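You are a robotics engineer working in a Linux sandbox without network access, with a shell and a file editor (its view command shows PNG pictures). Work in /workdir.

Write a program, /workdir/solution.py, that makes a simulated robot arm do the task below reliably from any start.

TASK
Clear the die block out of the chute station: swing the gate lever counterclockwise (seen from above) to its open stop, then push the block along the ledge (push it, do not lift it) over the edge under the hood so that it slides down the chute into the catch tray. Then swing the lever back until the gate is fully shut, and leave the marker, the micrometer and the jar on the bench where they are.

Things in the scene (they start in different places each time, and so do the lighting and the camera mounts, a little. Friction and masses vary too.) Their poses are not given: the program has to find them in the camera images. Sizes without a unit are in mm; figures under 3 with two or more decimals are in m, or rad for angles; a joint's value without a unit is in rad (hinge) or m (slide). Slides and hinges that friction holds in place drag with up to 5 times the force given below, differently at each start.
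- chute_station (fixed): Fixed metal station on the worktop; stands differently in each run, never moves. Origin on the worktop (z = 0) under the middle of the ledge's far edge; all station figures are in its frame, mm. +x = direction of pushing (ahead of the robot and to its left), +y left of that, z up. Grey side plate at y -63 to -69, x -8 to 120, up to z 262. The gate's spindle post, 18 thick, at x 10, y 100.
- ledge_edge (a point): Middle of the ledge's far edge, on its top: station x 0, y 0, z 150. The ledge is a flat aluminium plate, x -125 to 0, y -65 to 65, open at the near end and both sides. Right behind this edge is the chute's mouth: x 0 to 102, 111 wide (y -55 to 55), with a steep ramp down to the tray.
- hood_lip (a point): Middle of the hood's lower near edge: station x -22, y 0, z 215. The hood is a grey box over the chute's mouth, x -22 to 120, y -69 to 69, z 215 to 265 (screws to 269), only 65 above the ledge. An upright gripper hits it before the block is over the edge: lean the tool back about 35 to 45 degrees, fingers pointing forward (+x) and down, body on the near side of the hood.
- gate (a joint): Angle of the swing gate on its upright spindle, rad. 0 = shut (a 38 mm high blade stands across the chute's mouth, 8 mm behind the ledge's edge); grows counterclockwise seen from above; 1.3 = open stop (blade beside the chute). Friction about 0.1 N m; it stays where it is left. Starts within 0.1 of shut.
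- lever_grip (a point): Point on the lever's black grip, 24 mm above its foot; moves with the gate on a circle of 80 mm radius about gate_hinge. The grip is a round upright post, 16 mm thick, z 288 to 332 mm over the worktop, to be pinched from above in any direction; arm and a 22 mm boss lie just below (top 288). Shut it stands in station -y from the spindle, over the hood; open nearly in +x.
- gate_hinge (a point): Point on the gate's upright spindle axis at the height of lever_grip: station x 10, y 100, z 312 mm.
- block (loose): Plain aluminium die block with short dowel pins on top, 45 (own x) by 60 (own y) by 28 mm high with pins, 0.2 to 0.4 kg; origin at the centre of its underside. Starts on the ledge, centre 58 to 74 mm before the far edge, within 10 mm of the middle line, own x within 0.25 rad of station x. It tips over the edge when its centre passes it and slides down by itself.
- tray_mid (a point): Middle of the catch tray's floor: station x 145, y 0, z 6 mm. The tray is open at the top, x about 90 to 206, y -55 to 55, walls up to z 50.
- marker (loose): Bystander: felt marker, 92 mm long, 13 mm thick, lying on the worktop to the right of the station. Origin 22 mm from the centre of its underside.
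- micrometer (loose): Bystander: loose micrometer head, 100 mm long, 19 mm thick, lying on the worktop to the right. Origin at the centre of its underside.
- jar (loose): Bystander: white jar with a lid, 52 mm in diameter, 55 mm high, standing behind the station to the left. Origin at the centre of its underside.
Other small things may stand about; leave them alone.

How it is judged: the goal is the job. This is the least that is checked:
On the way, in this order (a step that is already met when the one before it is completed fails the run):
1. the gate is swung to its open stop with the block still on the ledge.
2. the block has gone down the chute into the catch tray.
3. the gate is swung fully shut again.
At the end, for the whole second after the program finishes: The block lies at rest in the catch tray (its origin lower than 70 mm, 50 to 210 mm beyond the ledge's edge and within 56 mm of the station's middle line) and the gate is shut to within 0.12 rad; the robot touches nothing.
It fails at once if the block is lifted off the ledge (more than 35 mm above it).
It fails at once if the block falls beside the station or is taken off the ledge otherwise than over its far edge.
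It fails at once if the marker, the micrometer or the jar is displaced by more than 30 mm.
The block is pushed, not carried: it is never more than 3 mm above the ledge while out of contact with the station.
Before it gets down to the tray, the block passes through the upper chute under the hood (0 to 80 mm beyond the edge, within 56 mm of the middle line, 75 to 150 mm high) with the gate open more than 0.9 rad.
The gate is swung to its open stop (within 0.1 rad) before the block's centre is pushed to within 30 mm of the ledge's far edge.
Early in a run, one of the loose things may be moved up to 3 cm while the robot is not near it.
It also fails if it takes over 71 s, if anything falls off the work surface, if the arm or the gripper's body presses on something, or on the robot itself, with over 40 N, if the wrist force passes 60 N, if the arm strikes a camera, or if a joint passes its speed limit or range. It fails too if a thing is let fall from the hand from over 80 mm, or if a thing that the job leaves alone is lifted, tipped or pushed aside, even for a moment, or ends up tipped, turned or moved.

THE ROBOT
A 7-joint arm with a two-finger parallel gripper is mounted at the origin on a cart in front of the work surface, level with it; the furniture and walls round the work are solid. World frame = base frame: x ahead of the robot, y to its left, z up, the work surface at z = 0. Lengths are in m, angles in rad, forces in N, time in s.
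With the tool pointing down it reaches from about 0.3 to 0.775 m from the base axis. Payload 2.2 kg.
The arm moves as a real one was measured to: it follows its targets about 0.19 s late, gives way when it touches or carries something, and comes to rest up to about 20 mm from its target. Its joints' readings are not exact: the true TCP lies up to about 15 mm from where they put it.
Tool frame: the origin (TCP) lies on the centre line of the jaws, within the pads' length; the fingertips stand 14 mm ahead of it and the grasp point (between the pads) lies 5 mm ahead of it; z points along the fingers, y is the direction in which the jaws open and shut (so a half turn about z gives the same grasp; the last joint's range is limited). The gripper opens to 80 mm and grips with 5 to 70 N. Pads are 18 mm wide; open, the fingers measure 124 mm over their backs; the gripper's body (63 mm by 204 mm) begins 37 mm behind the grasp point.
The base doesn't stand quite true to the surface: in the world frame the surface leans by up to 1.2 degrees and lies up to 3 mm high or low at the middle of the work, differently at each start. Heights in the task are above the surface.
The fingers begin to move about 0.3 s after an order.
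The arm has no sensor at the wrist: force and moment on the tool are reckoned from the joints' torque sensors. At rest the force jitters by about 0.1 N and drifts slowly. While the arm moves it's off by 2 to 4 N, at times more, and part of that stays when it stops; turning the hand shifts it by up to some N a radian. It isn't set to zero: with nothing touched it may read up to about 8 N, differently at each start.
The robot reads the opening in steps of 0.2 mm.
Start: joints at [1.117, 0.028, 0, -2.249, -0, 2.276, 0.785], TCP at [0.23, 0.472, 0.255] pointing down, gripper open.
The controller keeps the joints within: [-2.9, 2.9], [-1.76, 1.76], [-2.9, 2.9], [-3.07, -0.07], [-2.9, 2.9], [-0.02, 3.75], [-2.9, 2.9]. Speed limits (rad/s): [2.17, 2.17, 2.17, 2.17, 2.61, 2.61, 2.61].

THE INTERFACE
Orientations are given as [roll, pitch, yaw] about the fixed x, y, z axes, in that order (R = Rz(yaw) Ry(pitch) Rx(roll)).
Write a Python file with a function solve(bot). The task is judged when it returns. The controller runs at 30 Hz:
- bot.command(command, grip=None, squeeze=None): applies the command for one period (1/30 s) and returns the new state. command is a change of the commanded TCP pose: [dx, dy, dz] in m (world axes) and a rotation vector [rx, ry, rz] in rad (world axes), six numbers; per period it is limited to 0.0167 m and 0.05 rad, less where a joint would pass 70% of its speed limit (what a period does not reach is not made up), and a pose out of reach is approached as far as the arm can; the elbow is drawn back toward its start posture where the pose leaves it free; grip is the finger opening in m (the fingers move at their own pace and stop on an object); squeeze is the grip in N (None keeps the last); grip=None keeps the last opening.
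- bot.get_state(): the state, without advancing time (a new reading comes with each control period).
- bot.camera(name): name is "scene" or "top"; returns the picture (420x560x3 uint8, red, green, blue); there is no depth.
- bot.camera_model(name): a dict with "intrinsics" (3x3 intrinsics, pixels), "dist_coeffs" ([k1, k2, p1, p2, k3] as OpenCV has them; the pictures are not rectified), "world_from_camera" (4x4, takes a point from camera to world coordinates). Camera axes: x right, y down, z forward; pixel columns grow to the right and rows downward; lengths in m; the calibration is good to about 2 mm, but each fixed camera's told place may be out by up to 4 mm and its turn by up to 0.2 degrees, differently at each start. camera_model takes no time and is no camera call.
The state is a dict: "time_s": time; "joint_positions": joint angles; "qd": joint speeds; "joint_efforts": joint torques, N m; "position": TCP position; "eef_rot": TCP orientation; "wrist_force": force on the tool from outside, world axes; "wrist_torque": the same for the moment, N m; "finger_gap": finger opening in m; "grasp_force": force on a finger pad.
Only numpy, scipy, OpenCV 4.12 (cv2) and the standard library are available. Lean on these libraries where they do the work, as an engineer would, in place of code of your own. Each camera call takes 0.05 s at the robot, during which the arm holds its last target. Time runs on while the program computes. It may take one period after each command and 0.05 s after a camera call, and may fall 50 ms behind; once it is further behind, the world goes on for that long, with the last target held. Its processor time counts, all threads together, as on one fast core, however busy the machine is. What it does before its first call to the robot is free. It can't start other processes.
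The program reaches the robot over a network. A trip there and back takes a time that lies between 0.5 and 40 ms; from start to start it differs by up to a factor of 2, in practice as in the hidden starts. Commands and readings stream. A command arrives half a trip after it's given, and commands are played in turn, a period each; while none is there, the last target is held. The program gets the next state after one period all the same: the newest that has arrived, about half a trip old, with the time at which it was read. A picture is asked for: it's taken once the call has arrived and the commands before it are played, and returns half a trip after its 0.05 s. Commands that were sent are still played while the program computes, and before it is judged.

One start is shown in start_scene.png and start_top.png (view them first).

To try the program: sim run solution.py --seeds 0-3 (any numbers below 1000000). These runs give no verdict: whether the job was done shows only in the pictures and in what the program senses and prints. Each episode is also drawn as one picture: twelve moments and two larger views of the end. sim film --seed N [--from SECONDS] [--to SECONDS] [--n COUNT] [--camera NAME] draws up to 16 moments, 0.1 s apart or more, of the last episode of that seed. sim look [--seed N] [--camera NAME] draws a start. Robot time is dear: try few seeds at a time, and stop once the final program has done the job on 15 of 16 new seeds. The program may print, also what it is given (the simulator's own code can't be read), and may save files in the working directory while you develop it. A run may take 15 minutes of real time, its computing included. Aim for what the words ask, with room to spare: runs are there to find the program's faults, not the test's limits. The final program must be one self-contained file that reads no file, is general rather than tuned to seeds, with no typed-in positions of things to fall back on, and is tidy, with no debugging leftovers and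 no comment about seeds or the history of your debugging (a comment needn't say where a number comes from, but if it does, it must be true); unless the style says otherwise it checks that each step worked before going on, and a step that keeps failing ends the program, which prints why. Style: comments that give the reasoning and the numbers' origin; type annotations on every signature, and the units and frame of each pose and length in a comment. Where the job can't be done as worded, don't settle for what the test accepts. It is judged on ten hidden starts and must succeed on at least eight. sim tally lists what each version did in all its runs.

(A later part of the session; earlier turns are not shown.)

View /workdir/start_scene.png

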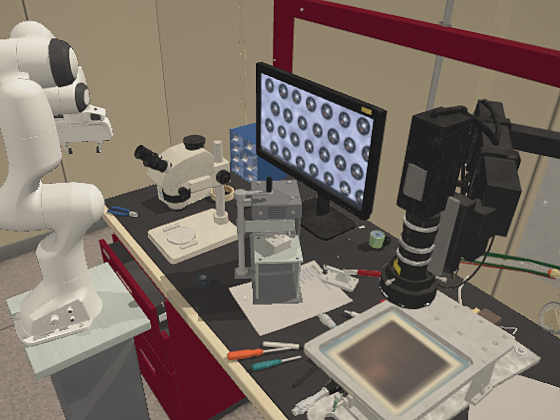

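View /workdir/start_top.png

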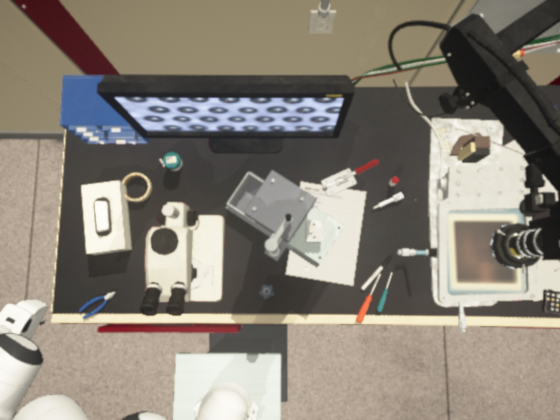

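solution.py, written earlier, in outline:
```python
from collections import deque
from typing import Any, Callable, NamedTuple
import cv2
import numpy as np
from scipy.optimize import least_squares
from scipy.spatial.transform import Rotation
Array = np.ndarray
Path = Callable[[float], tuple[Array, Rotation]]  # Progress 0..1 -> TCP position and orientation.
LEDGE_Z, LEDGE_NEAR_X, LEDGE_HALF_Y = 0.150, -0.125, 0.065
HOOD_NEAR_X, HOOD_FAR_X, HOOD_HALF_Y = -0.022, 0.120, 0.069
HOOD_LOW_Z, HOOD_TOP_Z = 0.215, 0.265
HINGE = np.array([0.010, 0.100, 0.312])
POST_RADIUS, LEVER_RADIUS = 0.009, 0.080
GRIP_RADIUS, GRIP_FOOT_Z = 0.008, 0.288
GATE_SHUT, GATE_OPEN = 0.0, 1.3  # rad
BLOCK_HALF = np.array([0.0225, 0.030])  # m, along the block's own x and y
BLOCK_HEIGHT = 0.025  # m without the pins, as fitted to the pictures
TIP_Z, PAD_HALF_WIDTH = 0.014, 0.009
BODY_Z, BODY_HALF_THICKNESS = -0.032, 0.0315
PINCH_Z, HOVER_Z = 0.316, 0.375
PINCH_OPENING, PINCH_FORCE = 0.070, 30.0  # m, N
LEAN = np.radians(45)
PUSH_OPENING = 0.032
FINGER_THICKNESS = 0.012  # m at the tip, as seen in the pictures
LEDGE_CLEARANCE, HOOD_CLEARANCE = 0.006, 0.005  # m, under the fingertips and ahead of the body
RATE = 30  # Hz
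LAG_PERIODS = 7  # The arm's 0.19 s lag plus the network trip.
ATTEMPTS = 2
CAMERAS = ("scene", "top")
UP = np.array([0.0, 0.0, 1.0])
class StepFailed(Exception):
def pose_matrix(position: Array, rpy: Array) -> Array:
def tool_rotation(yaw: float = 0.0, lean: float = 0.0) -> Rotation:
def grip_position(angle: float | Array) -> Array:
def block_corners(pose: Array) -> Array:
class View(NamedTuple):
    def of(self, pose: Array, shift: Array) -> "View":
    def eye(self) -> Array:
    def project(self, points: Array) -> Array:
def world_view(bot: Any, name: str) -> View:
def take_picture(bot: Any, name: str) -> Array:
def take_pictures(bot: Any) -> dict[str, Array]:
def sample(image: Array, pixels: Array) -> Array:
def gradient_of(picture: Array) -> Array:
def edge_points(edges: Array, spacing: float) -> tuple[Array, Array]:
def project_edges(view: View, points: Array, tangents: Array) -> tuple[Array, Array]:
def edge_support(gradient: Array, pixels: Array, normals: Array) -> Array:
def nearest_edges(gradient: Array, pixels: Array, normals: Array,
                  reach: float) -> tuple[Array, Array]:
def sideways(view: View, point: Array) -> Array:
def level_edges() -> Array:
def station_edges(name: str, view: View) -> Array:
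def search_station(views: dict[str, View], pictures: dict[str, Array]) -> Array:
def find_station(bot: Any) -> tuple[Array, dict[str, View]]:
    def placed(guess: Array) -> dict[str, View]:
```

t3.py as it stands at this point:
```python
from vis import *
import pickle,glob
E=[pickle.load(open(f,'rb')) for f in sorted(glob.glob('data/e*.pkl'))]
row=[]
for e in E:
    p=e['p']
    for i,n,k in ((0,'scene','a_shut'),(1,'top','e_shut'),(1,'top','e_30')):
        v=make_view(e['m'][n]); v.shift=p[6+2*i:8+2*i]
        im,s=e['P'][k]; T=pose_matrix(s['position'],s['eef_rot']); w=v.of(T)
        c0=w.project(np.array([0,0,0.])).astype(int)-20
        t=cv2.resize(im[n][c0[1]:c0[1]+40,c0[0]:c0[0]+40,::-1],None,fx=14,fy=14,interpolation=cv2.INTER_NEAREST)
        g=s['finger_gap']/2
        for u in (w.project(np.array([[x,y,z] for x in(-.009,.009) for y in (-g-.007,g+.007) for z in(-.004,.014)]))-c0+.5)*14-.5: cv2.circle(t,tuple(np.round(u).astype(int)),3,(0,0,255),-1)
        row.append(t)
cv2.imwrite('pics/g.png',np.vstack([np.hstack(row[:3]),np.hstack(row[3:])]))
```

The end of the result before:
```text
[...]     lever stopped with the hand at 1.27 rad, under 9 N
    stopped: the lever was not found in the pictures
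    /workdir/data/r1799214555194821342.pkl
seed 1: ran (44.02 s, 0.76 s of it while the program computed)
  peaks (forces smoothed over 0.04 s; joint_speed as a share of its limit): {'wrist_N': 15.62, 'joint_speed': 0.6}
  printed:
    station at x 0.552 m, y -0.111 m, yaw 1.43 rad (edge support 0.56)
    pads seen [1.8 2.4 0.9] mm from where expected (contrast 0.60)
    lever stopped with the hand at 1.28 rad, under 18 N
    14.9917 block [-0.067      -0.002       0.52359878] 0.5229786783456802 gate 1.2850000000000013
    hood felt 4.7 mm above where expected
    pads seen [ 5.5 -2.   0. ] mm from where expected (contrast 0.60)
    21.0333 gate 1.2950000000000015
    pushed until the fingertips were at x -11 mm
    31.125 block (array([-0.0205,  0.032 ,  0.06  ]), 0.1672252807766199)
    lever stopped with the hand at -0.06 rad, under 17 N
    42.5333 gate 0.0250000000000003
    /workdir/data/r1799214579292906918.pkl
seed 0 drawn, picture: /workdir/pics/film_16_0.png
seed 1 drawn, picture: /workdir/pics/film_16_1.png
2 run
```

```bash
cd /workdir; cat > show.py <<'E'
import sys,pickle,glob,cv2,numpy as np
from solution import *
def load(f):
    r=pickle.load(open(f,'rb')); r['V']={k:View(*v) for k,v in r['V'].items()}; return r
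def lg(im): return np.log(im.astype(np.float32).mean(2)+20)
if __name__=="__main__":
    r=load(sys.argv[1]); T=[]
    for n,im,s,b in r['P'][2:]:
        c=r['V'][n].project(np.array([.02,0,.22])).astype(int)-75
        t=cv2.resize(im[c[1]:c[1]+150,c[0]:c[0]+150,::-1],None,fx=3,fy=3,interpolation=cv2.INTER_CUBIC)
        cv2.putText(t,'%.1f'%s['time_s'],(5,20),0,.7,(0,255,255),2); T.append(t)
    while len(T)%4: T.append(T[0]*0)
    cv2.imwrite('pics/g.png',np.vstack([np.hstack(T[i:i+4]) for i in range(0,len(T),4)]))
    if len(sys.argv)>2:
        np.set_printoptions(precision=1,suppress=True,linewidth=200); S=r['S']
        for s,t,b,tr in r['L'][::int(sys.argv[4])]:
            if float(sys.argv[2])<s['time_s']<float(sys.argv[3]): print('%.2f'%s['time_s'],t*1e3,((s['position']-S[:3,3])@S[:3,:3]+b)*1e3,'trim',tr*1e3,'F',s['wrist_force']@S[:3,:3],'%.1f'%(s['finger_gap']*1e3))
E
python3 show.py data/r1799214579292906918.pkl 6 42 6
```

View /workdir/pics/g.png

View /workdir/pics/film_16_1.png

```text
6.06 [ -2.2  24.8 372.9] [-20.6  30.5 365.3] trim [0. 0. 0.] F [-3.3 -0.4 -1.1] 55.3
6.26 [ 14.4  20.9 374.7] [  3.3  26.  369.7] trim [0. 0. 0.] F [-2.7  3.2 -1.1] 69.5
6.46 [ 16.8  20.3 375. ] [ 16.1  23.7 372.1] trim [0. 0. 0.] F [-3.   2.3 -1.2] 70.0
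6.66 [ 16.8  20.3 367. ] [ 16.   23.3 371.4] trim [0. 0. 0.] F [-2.2  1.1 -0.2] 70.0
6.86 [ 16.8  20.3 348.9] [ 14.1  22.5 365. ] trim [0. 0. 0.] F [-1.2  1.2  0.7] 70.0
7.06 [ 16.8  20.3 329.3] [ 14.4  19.9 347. ] trim [0. 0. 0.] F [-4.   0.5  0.2] 70.0
7.26 [ 16.8  20.3 317. ] [ 14.7  19.3 326.2] trim [0. 0. 0.] F [-3.1  2.7 -0.1] 70.0
7.46 [ 16.8  20.3 316. ] [ 14.5  19.5 315.6] trim [0. 0. 0.] F [-3.3  3.5  0.1] 70.0
7.66 [ 16.8  20.3 316. ] [ 14.5  19.4 315.1] trim [0.7 0.3 0.3] F [-3.1  3.6  0.8] 70.0
7.86 [ 16.8  20.3 316. ] [ 15.1  19.4 315.1] trim [1.8 0.7 0.7] F [-3.4  2.8  0.9] 70.0
8.06 [ 16.8  20.3 316. ] [ 16.2  19.4 315.1] trim [2.3 1.  1.1] F [-3.9  2.4  1.2] 70.0
8.26 [ 16.8  20.3 316. ] [ 16.7  19.4 315. ] trim [2.3 1.  1.1] F [-3.8  2.2  1.2] 70.0
8.46 [ 16.8  20.3 316. ] [ 16.6  19.4 315. ] trim [2.3 1.  1.1] F [-3.7  2.4  1.3] 61.4
8.66 [ 16.8  20.3 316. ] [ 16.6  19.4 315. ] trim [2.3 1.  1.1] F [-3.8  2.5  1.3] 41.9
8.86 [ 16.8  20.3 316. ] [ 15.1  19.  315. ] trim [2.3 1.  1.1] F [-7.6  0.8  0.1] 21.8
9.06 [ 16.8  20.3 316. ] [ 11.8  18.5 315. ] trim [2.3 1.  1.1] F [-4.9  2.  -1.6] 15.5
9.26 [ 19.6  20.6 316. ] [ 11.9  18.5 315. ] trim [2.3 1.  1.1] F [-6.4  2.1 -0.7] 15.5
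9.46 [ 27.1  21.8 316. ] [ 13.3  18.5 315. ] trim [2.3 1.  1.1] F [-7.9  5.4  1.5] 15.5
9.66 [ 37.1  24.7 316. ] [ 21.3  19.5 314.9] trim [2.3 1.  1.1] F [-8.6  3.5  2.1] 15.5
9.86 [ 46.6  28.9 316. ] [ 30.9  21.7 314.8] trim [2.3 1.  1.1] F [-9.2  3.6 -0.8] 15.5
10.06 [ 55.5  34.2 316. ] [ 40.4  25.2 314.7] trim [2.3 1.  1.1] F [-7.2  1.1  0.3] 15.5
10.26 [ 63.6  40.7 316. ] [ 49.6  30.  314.6] trim [2.3 1.  1.1] F [-7.6  0.3 -0.7] 15.5
10.46 [ 70.9  48.1 316. ] [ 58.2  35.9 314.5] trim [2.3 1.  1.1] F [-5.8 -1.3  0.2] 15.5
10.66 [ 77.1  56.4 316. ] [ 65.9  42.9 314.4] trim [2.3 1.  1.1] F [-6.7 -1.4 -1. ] 15.5
10.86 [ 82.2  65.5 316. ] [ 72.7  50.8 314.3] trim [2.3 1.  1.1] F [-3.7 -2.8 -0.4] 15.5
11.06 [ 85.5  73.5 316. ] [ 78.3  59.4 314.2] trim [2.3 1.  1.1] F [-3.3 -2.7 -1.9] 15.5
11.26 [ 87.2  79.  316. ] [ 82.1  66.8 314.1] trim [2.3 1.  1.1] F [-5.3 -2.8 -2.4] 15.5
11.46 [ 88.   82.4 316. ] [ 83.8  71.2 314.1] trim [2.3 1.  1.1] F [-4.6 -5.2 -1.6] 15.5
11.66 [ 88.7  85.5 316. ] [ 84.3  72.5 314.1] trim [2.3 1.  1.1] F [-5.  -7.  -2.3] 15.5
11.86 [ 89.2  88.7 316. ] [ 84.7  73.4 314.1] trim [2.3 1.  1.1] F [-5.8 -8.  -3.1] 15.5
12.06 [ 89.6  91.9 316. ] [ 85.   74.3 314.1] trim [2.3 1.  1.1] F [-6.1 -9.8 -2.9] 15.5
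12.26 [ 89.8  95.  316. ] [ 85.3  75.3 314.1] trim [2.3 1.  1.1] F [ -5.7 -11.1  -3.2] 15.5
12.46 [ 90.   98.2 316. ] [ 85.6  76.4 314. ] trim [2.3 1.  1.1] F [ -5.8 -11.9  -2.3] 15.5
12.66 [ 90.  101.4 316. ] [ 86.   77.3 314. ] trim [2.3 1.  1.1] F [ -4.8 -13.2  -1.9] 15.5
12.86 [ 89.9 104.6 316. ] [ 86.   77.3 314. ] trim [2.3 1.  1.1] F [ -4.3 -15.3  -2.5] 15.5
13.06 [ 87.3  86.8 314.7] [ 86.   77.3 314. ] trim [2.3 1.  1.1] F [ -5.2 -13.9  -1.7] 15.5
13.26 [ 86.   77.3 314. ] [ 86.   77.  314.1] trim [2.3 1.  1.1] F [-4.5 -1.7  3.1] 15.5
13.46 [ 86.   77.3 314. ] [ 86.  77. 314.] trim [2.3 1.  1.1] F [-2.1 -1.3  1.3] 18.2
13.66 [ 86.   77.3 314. ] [ 85.9  77.  313.1] trim [2.3 1.  1.1] F [-2.5 -1.3  1.1] 36.9
13.86 [ 86.   77.3 314. ] [ 85.9  77.  312.9] trim [2.3 1.  1.1] F [-1.9 -1.3  0.5] 56.9
14.06 [ 86.   77.3 314. ] [ 85.9  77.  312.9] trim [2.3 1.  1.1] F [-1.7 -1.2  0.4] 69.5
14.26 [ 86.   77.3 316.6] [ 85.9  77.  312.9] trim [2.3 1.  1.1] F [-2.  -1.2  0.6] 70.0
14.46 [ 86.   77.3 344.5] [ 86.   76.6 316.2] trim [2.3 1.  1.1] F [-1.9  0.3 -3.4] 70.0
14.66 [ 86.   77.3 372.4] [ 86.4  73.8 341.5] trim [2.3 1.  1.1] F [-2.1 -0.2 -2.8] 70.0
14.86 [ 86.   77.3 375. ] [ 86.6  73.4 368.9] trim [2.3 1.  1.1] F [-1.1 -0.3 -1.5] 70.0
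15.38 [ 86.   77.3 375. ] [ 86.5  74.3 372.6] trim [2.3 1.  1.1] F [-2.1  0.2 -1.8] 70.0
15.57 [ 77.2  65.8 375. ] [ 87.5  74.3 372.6] trim [2.3 1.  1.1] F [-2.1  0.4 -2.5] 70.0
15.78 [ 56.7  39.  375. ] [ 80.9  68.1 374.3] trim [2.3 1.  1.1] F [-0.3  1.4 -2.8] 58.3
15.97 [ 33.2   8.4 375. ] [ 56.   43.8 376.4] trim [2.3 1.  1.1] F [-2.8  1.6 -1.1] 38.5
16.18 [ 15.6 -14.6 375. ] [ 29.3  16.9 375.8] trim [2.3 1.  1.1] F [-2.2  1.1 -1.5] 18.5
16.38 [ 11.5 -20.  372.5] [ 11.5  -6.9 370.8] trim [2.3 1.  1.1] F [-5.3 -0.7 -2. ] 1.4
16.57 [ 11.5 -20.  345.1] [  9.2 -16.7 359.7] trim [2.3 1.  1.1] F [-2.6  0.1 -0.9] 0.5
16.77 [ 11.5 -20.  312.3] [ 13.5 -18.1 339.5] trim [2.3 1.  1.1] F [-3.2 -1.9 -1.4] 0.5
16.98 [ 11.5 -20.  303.3] [ 13.5 -18.5 309.2] trim [2.3 1.  1.1] F [-3.6 -0.1 -2.1] 0.5
17.18 [ 11.5 -20.  303.3] [ 13.2 -18.9 299.7] trim [2.3 1.  1.1] F [-1.6 -0.6 -1. ] 0.5
17.38 [ 11.5 -20.  299.1] [ 13.2 -19.6 300.2] trim [2.3 1.  1.1] F [-1.9 -0.8 -1.8] 0.5
17.57 [ 11.5 -20.  294.1] [ 13.5 -20.3 299.4] trim [2.3 1.  1.1] F [-1.9 -0.5 -1.5] 0.5
17.77 [ 11.5 -20.  289.1] [ 14.1 -19.7 295.7] trim [2.3 1.  1.1] F [-0.7 -0.5 -1.1] 0.5
17.98 [ 11.5 -20.  284.1] [ 14.3 -19.6 290.7] trim [2.3 1.  1.1] F [-1.7 -0.  -1. ] 0.5
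18.18 [ 11.5 -20.  279.1] [ 14.5 -19.7 286. ] trim [2.3 1.  1.1] F [-4.2 -0.8  4.8] 0.5
18.38 [ 11.5 -20.  274.1] [ 14.3 -19.8 286. ] trim [2.3 1.  1.1] F [-4.3  0.2  4.5] 0.5
18.57 [ 13.9 -19.8 283.9] [ 14.4 -19.8 286.2] trim [2.3 1.  1.1] F [-4.8  0.5  1.8] 0.5
18.77 [ 13.3 -19.9 290.7] [ 15.8 -20.  282.1] trim [2.3 1.  1.1] F [-4.2 -1.2 -2.4] 0.5
18.98 [ 11.5 -20.  305.8] [ 16.6 -21.2 287.1] trim [2.3 1.  1.1] F [-4.2 -2.  -2.9] 0.5
19.18 [ -3.6 -16.9 306.3] [ 12.9 -22.8 298.2] trim [2.3 1.  1.1] F [-2.4 -1.2 -1.8] 0.5
19.38 [-44.   -8.5 306.3] [ -6.5 -17.6 300.6] trim [2.3 1.  1.1] F [-0.2 -3.2 -3.2] 0.5
19.57 [-79.1  -1.2 306.3] [-48.2  -5.6 304. ] trim [2.3 1.  1.1] F [-1.7 -1.8 -2.9] 0.5
19.77 [-85.9   0.  302.3] [-81.2   2.6 305.8] trim [2.3 1.  1.1] F [-3.8 -0.8 -3.1] 0.5
19.98 [-91.3   0.  277.4] [-85.4   3.5 298.4] trim [2.3 1.  1.1] F [-3.8 -1.1 -0.6] 0.5
20.18 [-98.7   0.  243.9] [-87.8   3.  275.3] trim [2.3 1.  1.1] F [-2.4 -0.8 -0. ] 0.5
20.38 [-104.1    0.   218.9] [-96.1   1.4 240.7] trim [2.3 1.  1.1] F [-1.  -1.4 -2.3] 0.5
20.57 [-105.    0.  215.] [-101.1    1.8  215.7] trim [2.3 1.  1.1] F [-3.9 -2.  -1.5] 0.5
20.77 [-105.    0.  215.] [-101.     1.7  212.4] trim [2.3 1.  1.1] F [-5.  -1.   0.2] 0.5
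21.03 [-105.    0.  215.] [-100.4    1.2  213. ] trim [2.3 1.  1.1] F [-4.9 -1.  -1.2] 0.5
21.30 [-106.8   -0.7  215. ] [-95.6  -0.5 213.3] trim [2.3 1.  1.1] F [-4.  -1.9 -1.5] 0.5
21.50 [-125.7    2.6  215. ] [-105.4    2.4  213.1] trim [2.3 1.  1.1] F [-0.4 -0.8 -1.5] 5.9
21.70 [-127.7    3.   211.3] [-122.8    5.8  214.3] trim [2.3 1.  1.1] F [-2.8  0.3 -2. ] 25.2
21.90 [-127.7    3.   196.5] [-124.7    7.4  210.2] trim [2.3 1.  1.1] F [-2.9 -0.4 -0.1] 31.9
22.10 [-127.7    3.   180.1] [-122.1    7.3  196.3] trim [2.3 1.  1.1] F [-2.1 -1.  -0.3] 31.9
22.30 [-127.7    3.   172.3] [-121.9    6.8  179.2] trim [2.3 1.  1.1] F [-2.8 -1.3 -0.4] 31.9
22.50 [-127.7    3.   172.3] [-122.     7.2  171.6] trim [2.3 1.  1.1] F [-2.6 -0.9 -0.8] 31.9
22.70 [-127.7    3.   172.3] [-122.5    7.   172.4] trim [-0.4 -1.   1.3] F [-1.8 -0.7 -1.2] 31.9
22.90 [-127.7    3.   172.3] [-124.6    6.1  174. ] trim [-2.6 -2.7  0.9] F [-1.  -1.5 -1.2] 31.9
23.10 [-127.7    3.   172.3] [-126.8    4.8  174.1] trim [-3.6 -4.  -0. ] F [ 0.1  0.1 -0.6] 31.9
23.30 [-126.7    3.   172.3] [-127.8    3.7  172.8] trim [-3.8 -4.6 -0.7] F [-0.6 -0.7 -0.5] 31.9
23.50 [-120.7    3.   172.3] [-126.2    2.6  171.8] trim [-3.8 -4.8 -0.7] F [-1.5 -0.2 -0.9] 31.9
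23.70 [-114.7    3.   172.3] [-121.3   -0.1  172.3] trim [-3.8 -4.1 -0.5] F [-2.6 -1.9 -2.5] 31.9
23.90 [-108.7    3.2  172.3] [-116.6   -2.2  172.6] trim [-3.8 -2.2 -0.7] F [-4.5 -1.5 -2.5] 31.9
24.10 [-102.7    3.5  172.3] [-112.3   -1.7  170.1] trim [-3.8  0.4 -0.4] F [-5.5 -0.3 -2.5] 31.9
24.30 [-96.7   3.8 172.3] [-107.4   -0.6  167.2] trim [-3.8  2.6  1.3] F [-5.5 -0.7  0.5] 31.9
24.50 [-90.7   4.1 172.3] [-102.9    1.3  168.2] trim [-3.8  4.4  3.5] F [-3.2 -1.3 -3. ] 31.9
24.70 [-84.7   4.5 172.3] [-96.2   3.8 169.2] trim [-3.8  5.2  5.3] F [-2.8 -1.8 -2.6] 31.9
24.90 [-78.7   4.8 172.3] [-90.7   5.6 170.8] trim [-3.8  5.   6.4] F [-4.4 -2.4 -2.5] 31.9
25.10 [-72.7   5.1 172.3] [-85.2   6.4 172.1] trim [-3.8  4.4  6.9] F [-3.4 -2.9 -3.3] 31.9
25.30 [-66.7   5.4 172.3] [-79.7   6.6 172.6] trim [-3.8  3.7  6.8] F [-3.1 -2.  -2. ] 31.9
25.50 [-60.7   5.7 172.3] [-74.3   6.6 172.5] trim [-3.8  3.   6.6] F [-3.5 -1.4 -3.1] 31.9
25.70 [-54.7   6.  172.3] [-68.5   6.3 172.4] trim [-3.8  2.6  6.6] F [-2.5 -2.9 -3. ] 31.9
25.90 [-48.7   6.3 172.3] [-62.3   6.  172.3] trim [-3.8  2.4  6.5] F [-2.8 -0.5 -3.2] 31.9
26.10 [-42.7   6.7 172.3] [-56.1   6.1 172.3] trim [-3.8  2.5  6.5] F [-5.3 -2.2 -3.8] 31.9
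26.30 [-36.7   7.  172.3] [-50.2   6.4 172.2] trim [-3.8  2.7  6.5] F [-4.9 -2.  -3.4] 31.9
26.50 [-30.7   7.3 172.3] [-44.1   6.8 172.2] trim [-3.8  2.8  6.5] F [-4.7 -1.5 -4.3] 31.9
26.70 [-28.3   7.4 172.3] [-38.8   7.2 172.8] trim [-3.8  2.9  6.4] F [-4.4 -1.6 -2. ] 31.9
26.90 [-25.9   7.5 172.3] [-36.2   7.5 173.7] trim [-3.8  2.9  6. ] F [-4.6 -1.8 -2. ] 31.9
27.10 [-23.5   7.5 172.3] [-33.9   7.7 173.6] trim [-3.8  2.9  5.3] F [-4.8 -2.  -2.6] 31.9
27.30 [-21.1   7.5 172.3] [-31.    8.  172.2] trim [-3.8  2.7  4.9] F [-4.6 -1.4 -3.6] 31.9
27.50 [-18.7   7.5 172.3] [-28.5   7.8 171.5] trim [-3.8  2.5  5.1] F [-4.5 -0.9 -3.7] 31.9
27.70 [-20.5   7.5 172. ] [-26.2   7.5 171.7] trim [-3.8  2.5  5.3] F [-4.1 -1.3 -2.5] 31.9
27.90 [-28.9   7.6 171.8] [-27.    7.6 171.8] trim [-3.8  2.5  5.3] F [-2.3 -1.5 -3. ] 31.9
28.10 [-47.6   7.6 174.5] [-33.7   8.6 171. ] trim [-3.8  2.5  5.3] F [-0.6 -2.5 -2.3] 31.9
28.30 [-75.3   7.6 178.6] [-53.8   8.5 173.4] trim [-3.8  2.5  5.3] F [-0.3 -2.  -3.5] 31.9
28.50 [-96.6   7.6 181.8] [-82.1  11.  182.1] trim [-3.8  2.5  5.3] F [-2.1 -1.2 -2.5] 31.9
28.70 [-100.     7.6  182.3] [-101.    11.7  187.2] trim [-3.8  2.5  5.3] F [-1.9 -1.1 -4.1] 31.9
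29.02 [-105.5    9.6  187. ] [-108.6   13.1  189.6] trim [-3.8  2.5  5.3] F [-0.6 -1.8 -3.1] 31.9
29.23 [-105.5    9.6  209.8] [-108.4   12.9  190.7] trim [-3.8  2.5  5.3] F [-1.1 -1.2 -4. ] 31.9
29.43 [-105.5    9.6  274.9] [-108.     8.8  214.2] trim [-3.8  2.5  5.3] F [-3.1 -1.1 -4.8] 40.5
29.62 [-105.5    9.6  343.3] [-110.4    5.5  281.9] trim [-3.8  2.5  5.3] F [-4.6 -1.2 -3.6] 60.1
29.82 [-105.5    9.6  375. ] [-111.     7.8  355. ] trim [-3.8  2.5  5.3] F [-3.  -2.  -1.4] 69.7
30.02 [-86.6  16.4 375. ] [-108.4    9.6  382.2] trim [-3.8  2.5  5.3] F [-4.9 -0.4 -1.6] 70.0
30.23 [-41.3  32.6 375. ] [-91.2  11.1 376.1] trim [-3.8  2.5  5.3] F [-3.7 -2.1 -3.4] 70.0
30.43 [ 13.9  52.4 375. ] [-37.9  17.4 373.5] trim [-3.8  2.5  5.3] F [-3.7 -4.4 -2.5] 70.0
30.62 [ 62.1  69.6 375. ] [ 30.3  40.2 380.7] trim [-3.8  2.5  5.3] F [-3.4 -1.3 -1.9] 70.0
30.82 [ 86.5  78.4 375. ] [ 78.2  67.7 383.8] trim [-3.8  2.5  5.3] F [-1.6 -3.  -0.9] 70.0
31.02 [ 87.1  78.6 375. ] [ 92.7  80.  382.7] trim [-3.8  2.5  5.3] F [-2.5 -1.4 -1.3] 70.0
31.53 [ 87.1  78.6 375. ] [ 83.3  80.9 381.7] trim [-3.8  2.5  5.3] F [-3.4 -0.2 -1.2] 70.0
31.73 [ 87.1  78.6 375. ] [ 83.5  81.3 381.9] trim [-3.8  2.5  5.3] F [-3.1  0.4 -1.1] 70.0
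31.93 [ 87.1  78.6 375. ] [ 83.4  81.6 382.3] trim [-3.8  2.5  5.3] F [-2.7  0.5 -1.4] 70.0
32.13 [ 87.1  78.6 371.2] [ 83.4  81.6 382.1] trim [-3.8  2.5  5.3] F [-2.9  0.8 -1.2] 70.0
32.33 [ 87.1  78.6 355.5] [ 83.4  81.  376.3] trim [-3.8  2.5  5.3] F [-2.  -0.2  0.9] 70.0
32.53 [ 87.1  78.6 335.5] [ 83.4  80.6 359.2] trim [-3.8  2.5  5.3] F [-2.4  0.9  0.4] 70.0
32.73 [ 87.1  78.6 319.8] [ 83.3  80.5 338.1] trim [-3.8  2.5  5.3] F [-3.   0.4  1.3] 70.0
32.93 [ 87.1  78.6 316. ] [ 83.2  80.7 323.5] trim [-3.8  2.5  5.3] F [-2.2 -0.7  0.1] 70.0
33.13 [ 87.1  78.6 316. ] [ 83.2  80.7 321. ] trim [-3.2  2.1  4.5] F [-3.2 -0.2  0.7] 70.0
33.33 [ 87.1  78.6 316. ] [ 83.9  80.5 321.3] trim [-1.4  1.1  2. ] F [-3.4 -0.1  0.7] 70.0
33.53 [ 87.1  78.6 316. ] [ 85.8  80.  320.1] trim [-0.2  0.3 -0.4] F [-3.2  1.2  0.1] 70.0
33.73 [ 87.1  78.6 316. ] [ 87.   79.2 317.4] trim [ 0.1 -0.2 -1.8] F [-3.4  0.3 -0.1] 70.0
33.93 [ 87.1  78.6 316. ] [ 87.1  78.6 315.6] trim [ 0.1 -0.3 -1.9] F [-2.8  0.5 -0.1] 70.0
34.13 [ 87.1  78.6 316. ] [ 87.   78.5 315.3] trim [ 0.1 -0.3 -1.9] F [-3.1 -0.1 -0.4] 67.3
34.33 [ 87.1  78.6 316. ] [ 87.   78.5 315.5] trim [ 0.1 -0.3 -1.9] F [-3.2  0.  -0.3] 48.6
34.53 [ 87.1  78.6 316. ] [ 87.   78.5 315.6] trim [ 0.1 -0.3 -1.9] F [-3.3 -0.  -0.2] 28.6
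34.73 [ 87.1  78.6 316. ] [ 86.5  76.5 315.6] trim [ 0.1 -0.3 -1.9] F [-3.2  1.9  0.3] 15.5
34.93 [ 86.7  77.3 316. ] [ 86.5  76.5 315.6] trim [ 0.1 -0.3 -1.9] F [-3.4  0.1 -1.2] 15.5
35.13 [ 84.8  71.6 316. ] [ 86.5  76.4 315.6] trim [ 0.1 -0.3 -1.9] F [-1.3  1.3  1.1] 15.5
35.33 [ 80.7  62.5 316. ] [ 85.5  74.9 315.6] trim [ 0.1 -0.3 -1.9] F [-1.9  1.5  0.4] 15.5
35.53 [ 75.2  53.7 316. ] [ 82.6  67.9 315.7] trim [ 0.1 -0.3 -1.9] F [-0.7  2.  -0.1] 15.5
35.73 [ 68.7  45.6 316. ] [ 77.8  58.3 315.7] trim [ 0.1 -0.3 -1.9] F [-0.5  3.1  1.2] 15.5
35.93 [ 61.1  38.5 316. ] [ 71.8  49.6 315.8] trim [ 0.1 -0.3 -1.9] F [-0.4  1.8  1.7] 15.5
36.13 [ 52.7  32.4 316. ] [ 64.7  41.7 315.9] trim [ 0.1 -0.3 -1.9] F [-0.6  1.8 -0. ] 15.5
36.33 [ 43.6  27.4 316. ] [ 56.8  34.9 316. ] trim [ 0.1 -0.3 -1.9] F [-1.   2.   0.1] 15.5
36.53 [ 33.9  23.7 316. ] [ 48.   29.1 316.1] trim [ 0.1 -0.3 -1.9] F [ 0.3  0.4 -1.2] 15.5
36.73 [ 23.9  21.2 316. ] [ 38.5  24.5 316.2] trim [ 0.1 -0.3 -1.9] F [-0.3  1.   1.7] 15.5
36.93 [ 16.1  20.2 316. ] [ 28.9  21.2 316.3] trim [ 0.1 -0.3 -1.9] F [-0.1 -0.3  2.2] 15.5
37.13 [ 11.1  20.  316. ] [ 21.6  19.6 316.4] trim [ 0.1 -0.3 -1.9] F [ 0.7  0.7 -0.2] 15.5
37.33 [  7.8  20.  316. ] [ 17.   18.9 316.4] trim [ 0.1 -0.3 -1.9] F [ 0.6 -0.1  0.4] 15.5
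37.53 [  4.6  20.2 316. ] [ 15.5  18.8 316.4] trim [ 0.1 -0.3 -1.9] F [ 2.2 -0.4  0.2] 15.5
37.73 [  1.4  20.5 316. ] [ 14.6  18.7 316.4] trim [ 0.1 -0.3 -1.9] F [ 3.7 -0.7 -0.1] 15.5
37.93 [ -1.8  20.9 316. ] [ 13.8  18.6 316.5] trim [ 0.1 -0.3 -1.9] F [ 5.3 -0.7  0. ] 15.5
38.13 [ -4.9  21.4 316. ] [ 13.   18.6 316.5] trim [ 0.1 -0.3 -1.9] F [ 6.5 -1.4 -0.1] 15.5
38.33 [ -8.1  22.1 316. ] [ 12.2  18.5 316.5] trim [ 0.1 -0.3 -1.9] F [ 7.1 -2.5 -0.4] 15.5
38.53 [-11.2  22.9 316. ] [ 11.4  18.5 316.5] trim [ 0.1 -0.3 -1.9] F [ 8.  -3.1 -0.3] 15.5
38.73 [-14.2  23.8 316. ] [ 10.5  18.5 316.5] trim [ 0.1 -0.3 -1.9] F [ 9.2 -3.9  0.5] 15.5
38.93 [-17.3  24.8 316. ] [  8.5  18.4 316.5] trim [ 0.1 -0.3 -1.9] F [ 9.3 -5.8 -0.2] 15.5
39.13 [-20.3  25.9 316. ] [  6.   18.2 316.5] trim [ 0.1 -0.3 -1.9] F [10.4 -5.6  0.6] 15.5
39.33 [-23.2  27.2 316. ] [  5.5  18.1 316.5] trim [ 0.1 -0.3 -1.9] F [12.3 -4.   1.3] 15.5
39.53 [-26.1  28.6 316. ] [  5.4  18.1 316.5] trim [ 0.1 -0.3 -1.9] F [13.6 -4.1  1.2] 15.5
39.73 [  5.5  18.1 316.5] [  5.9  18.  316.5] trim [ 0.1 -0.3 -1.9] F [ 4.5 -1.3  1.2] 15.5
39.93 [  5.5  18.1 316.5] [  6.1  18.  316.5] trim [ 0.1 -0.3 -1.9] F [0.1 1.6 1.6] 15.5
40.13 [  5.5  18.1 316.5] [  6.1  18.  315.5] trim [ 0.1 -0.3 -1.9] F [-0.7  2.7  0.1] 24.1
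40.33 [  5.5  18.1 316.5] [  6.1  18.1 312.6] trim [ 0.1 -0.3 -1.9] F [-1.8  3.8 -0.5] 43.6
40.53 [  5.5  18.1 316.5] [  6.1  18.1 312.2] trim [ 0.1 -0.3 -1.9] F [-1.2  3.9  0.3] 63.7
40.73 [  5.5  18.1 316.5] [  6.1  18.1 312.2] trim [ 0.1 -0.3 -1.9] F [-1.5  3.7  0.3] 70.0
40.93 [  5.5  18.1 326.8] [  6.1  18.1 312.2] trim [ 0.1 -0.3 -1.9] F [-1.4  3.8 -0.2] 70.0
41.13 [  5.5  18.1 359.8] [  6.1  15.4 322.5] trim [ 0.1 -0.3 -1.9] F [-2.9  2.2 -3.1] 70.0
41.33 [  4.6  18.1 375.2] [  6.4  12.9 353.4] trim [ 0.1 -0.3 -1.9] F [-3.1  2.2 -1.3] 70.0
41.53 [-31.2  14.9 383. ] [  2.2  13.2 371.1] trim [ 0.1 -0.3 -1.9] F [ 1.7  3.  -1.1] 70.0
41.73 [-97.3   9.1 397.5] [-38.8  13.8 380.5] trim [ 0.1 -0.3 -1.9] F [0.4 1.9 0.3] 70.0
41.93 [-163.3    3.2  412. ] [-112.7   13.   397.3] trim [ 0.1 -0.3 -1.9] F [-0.3  1.4 -1.7] 70.0
```

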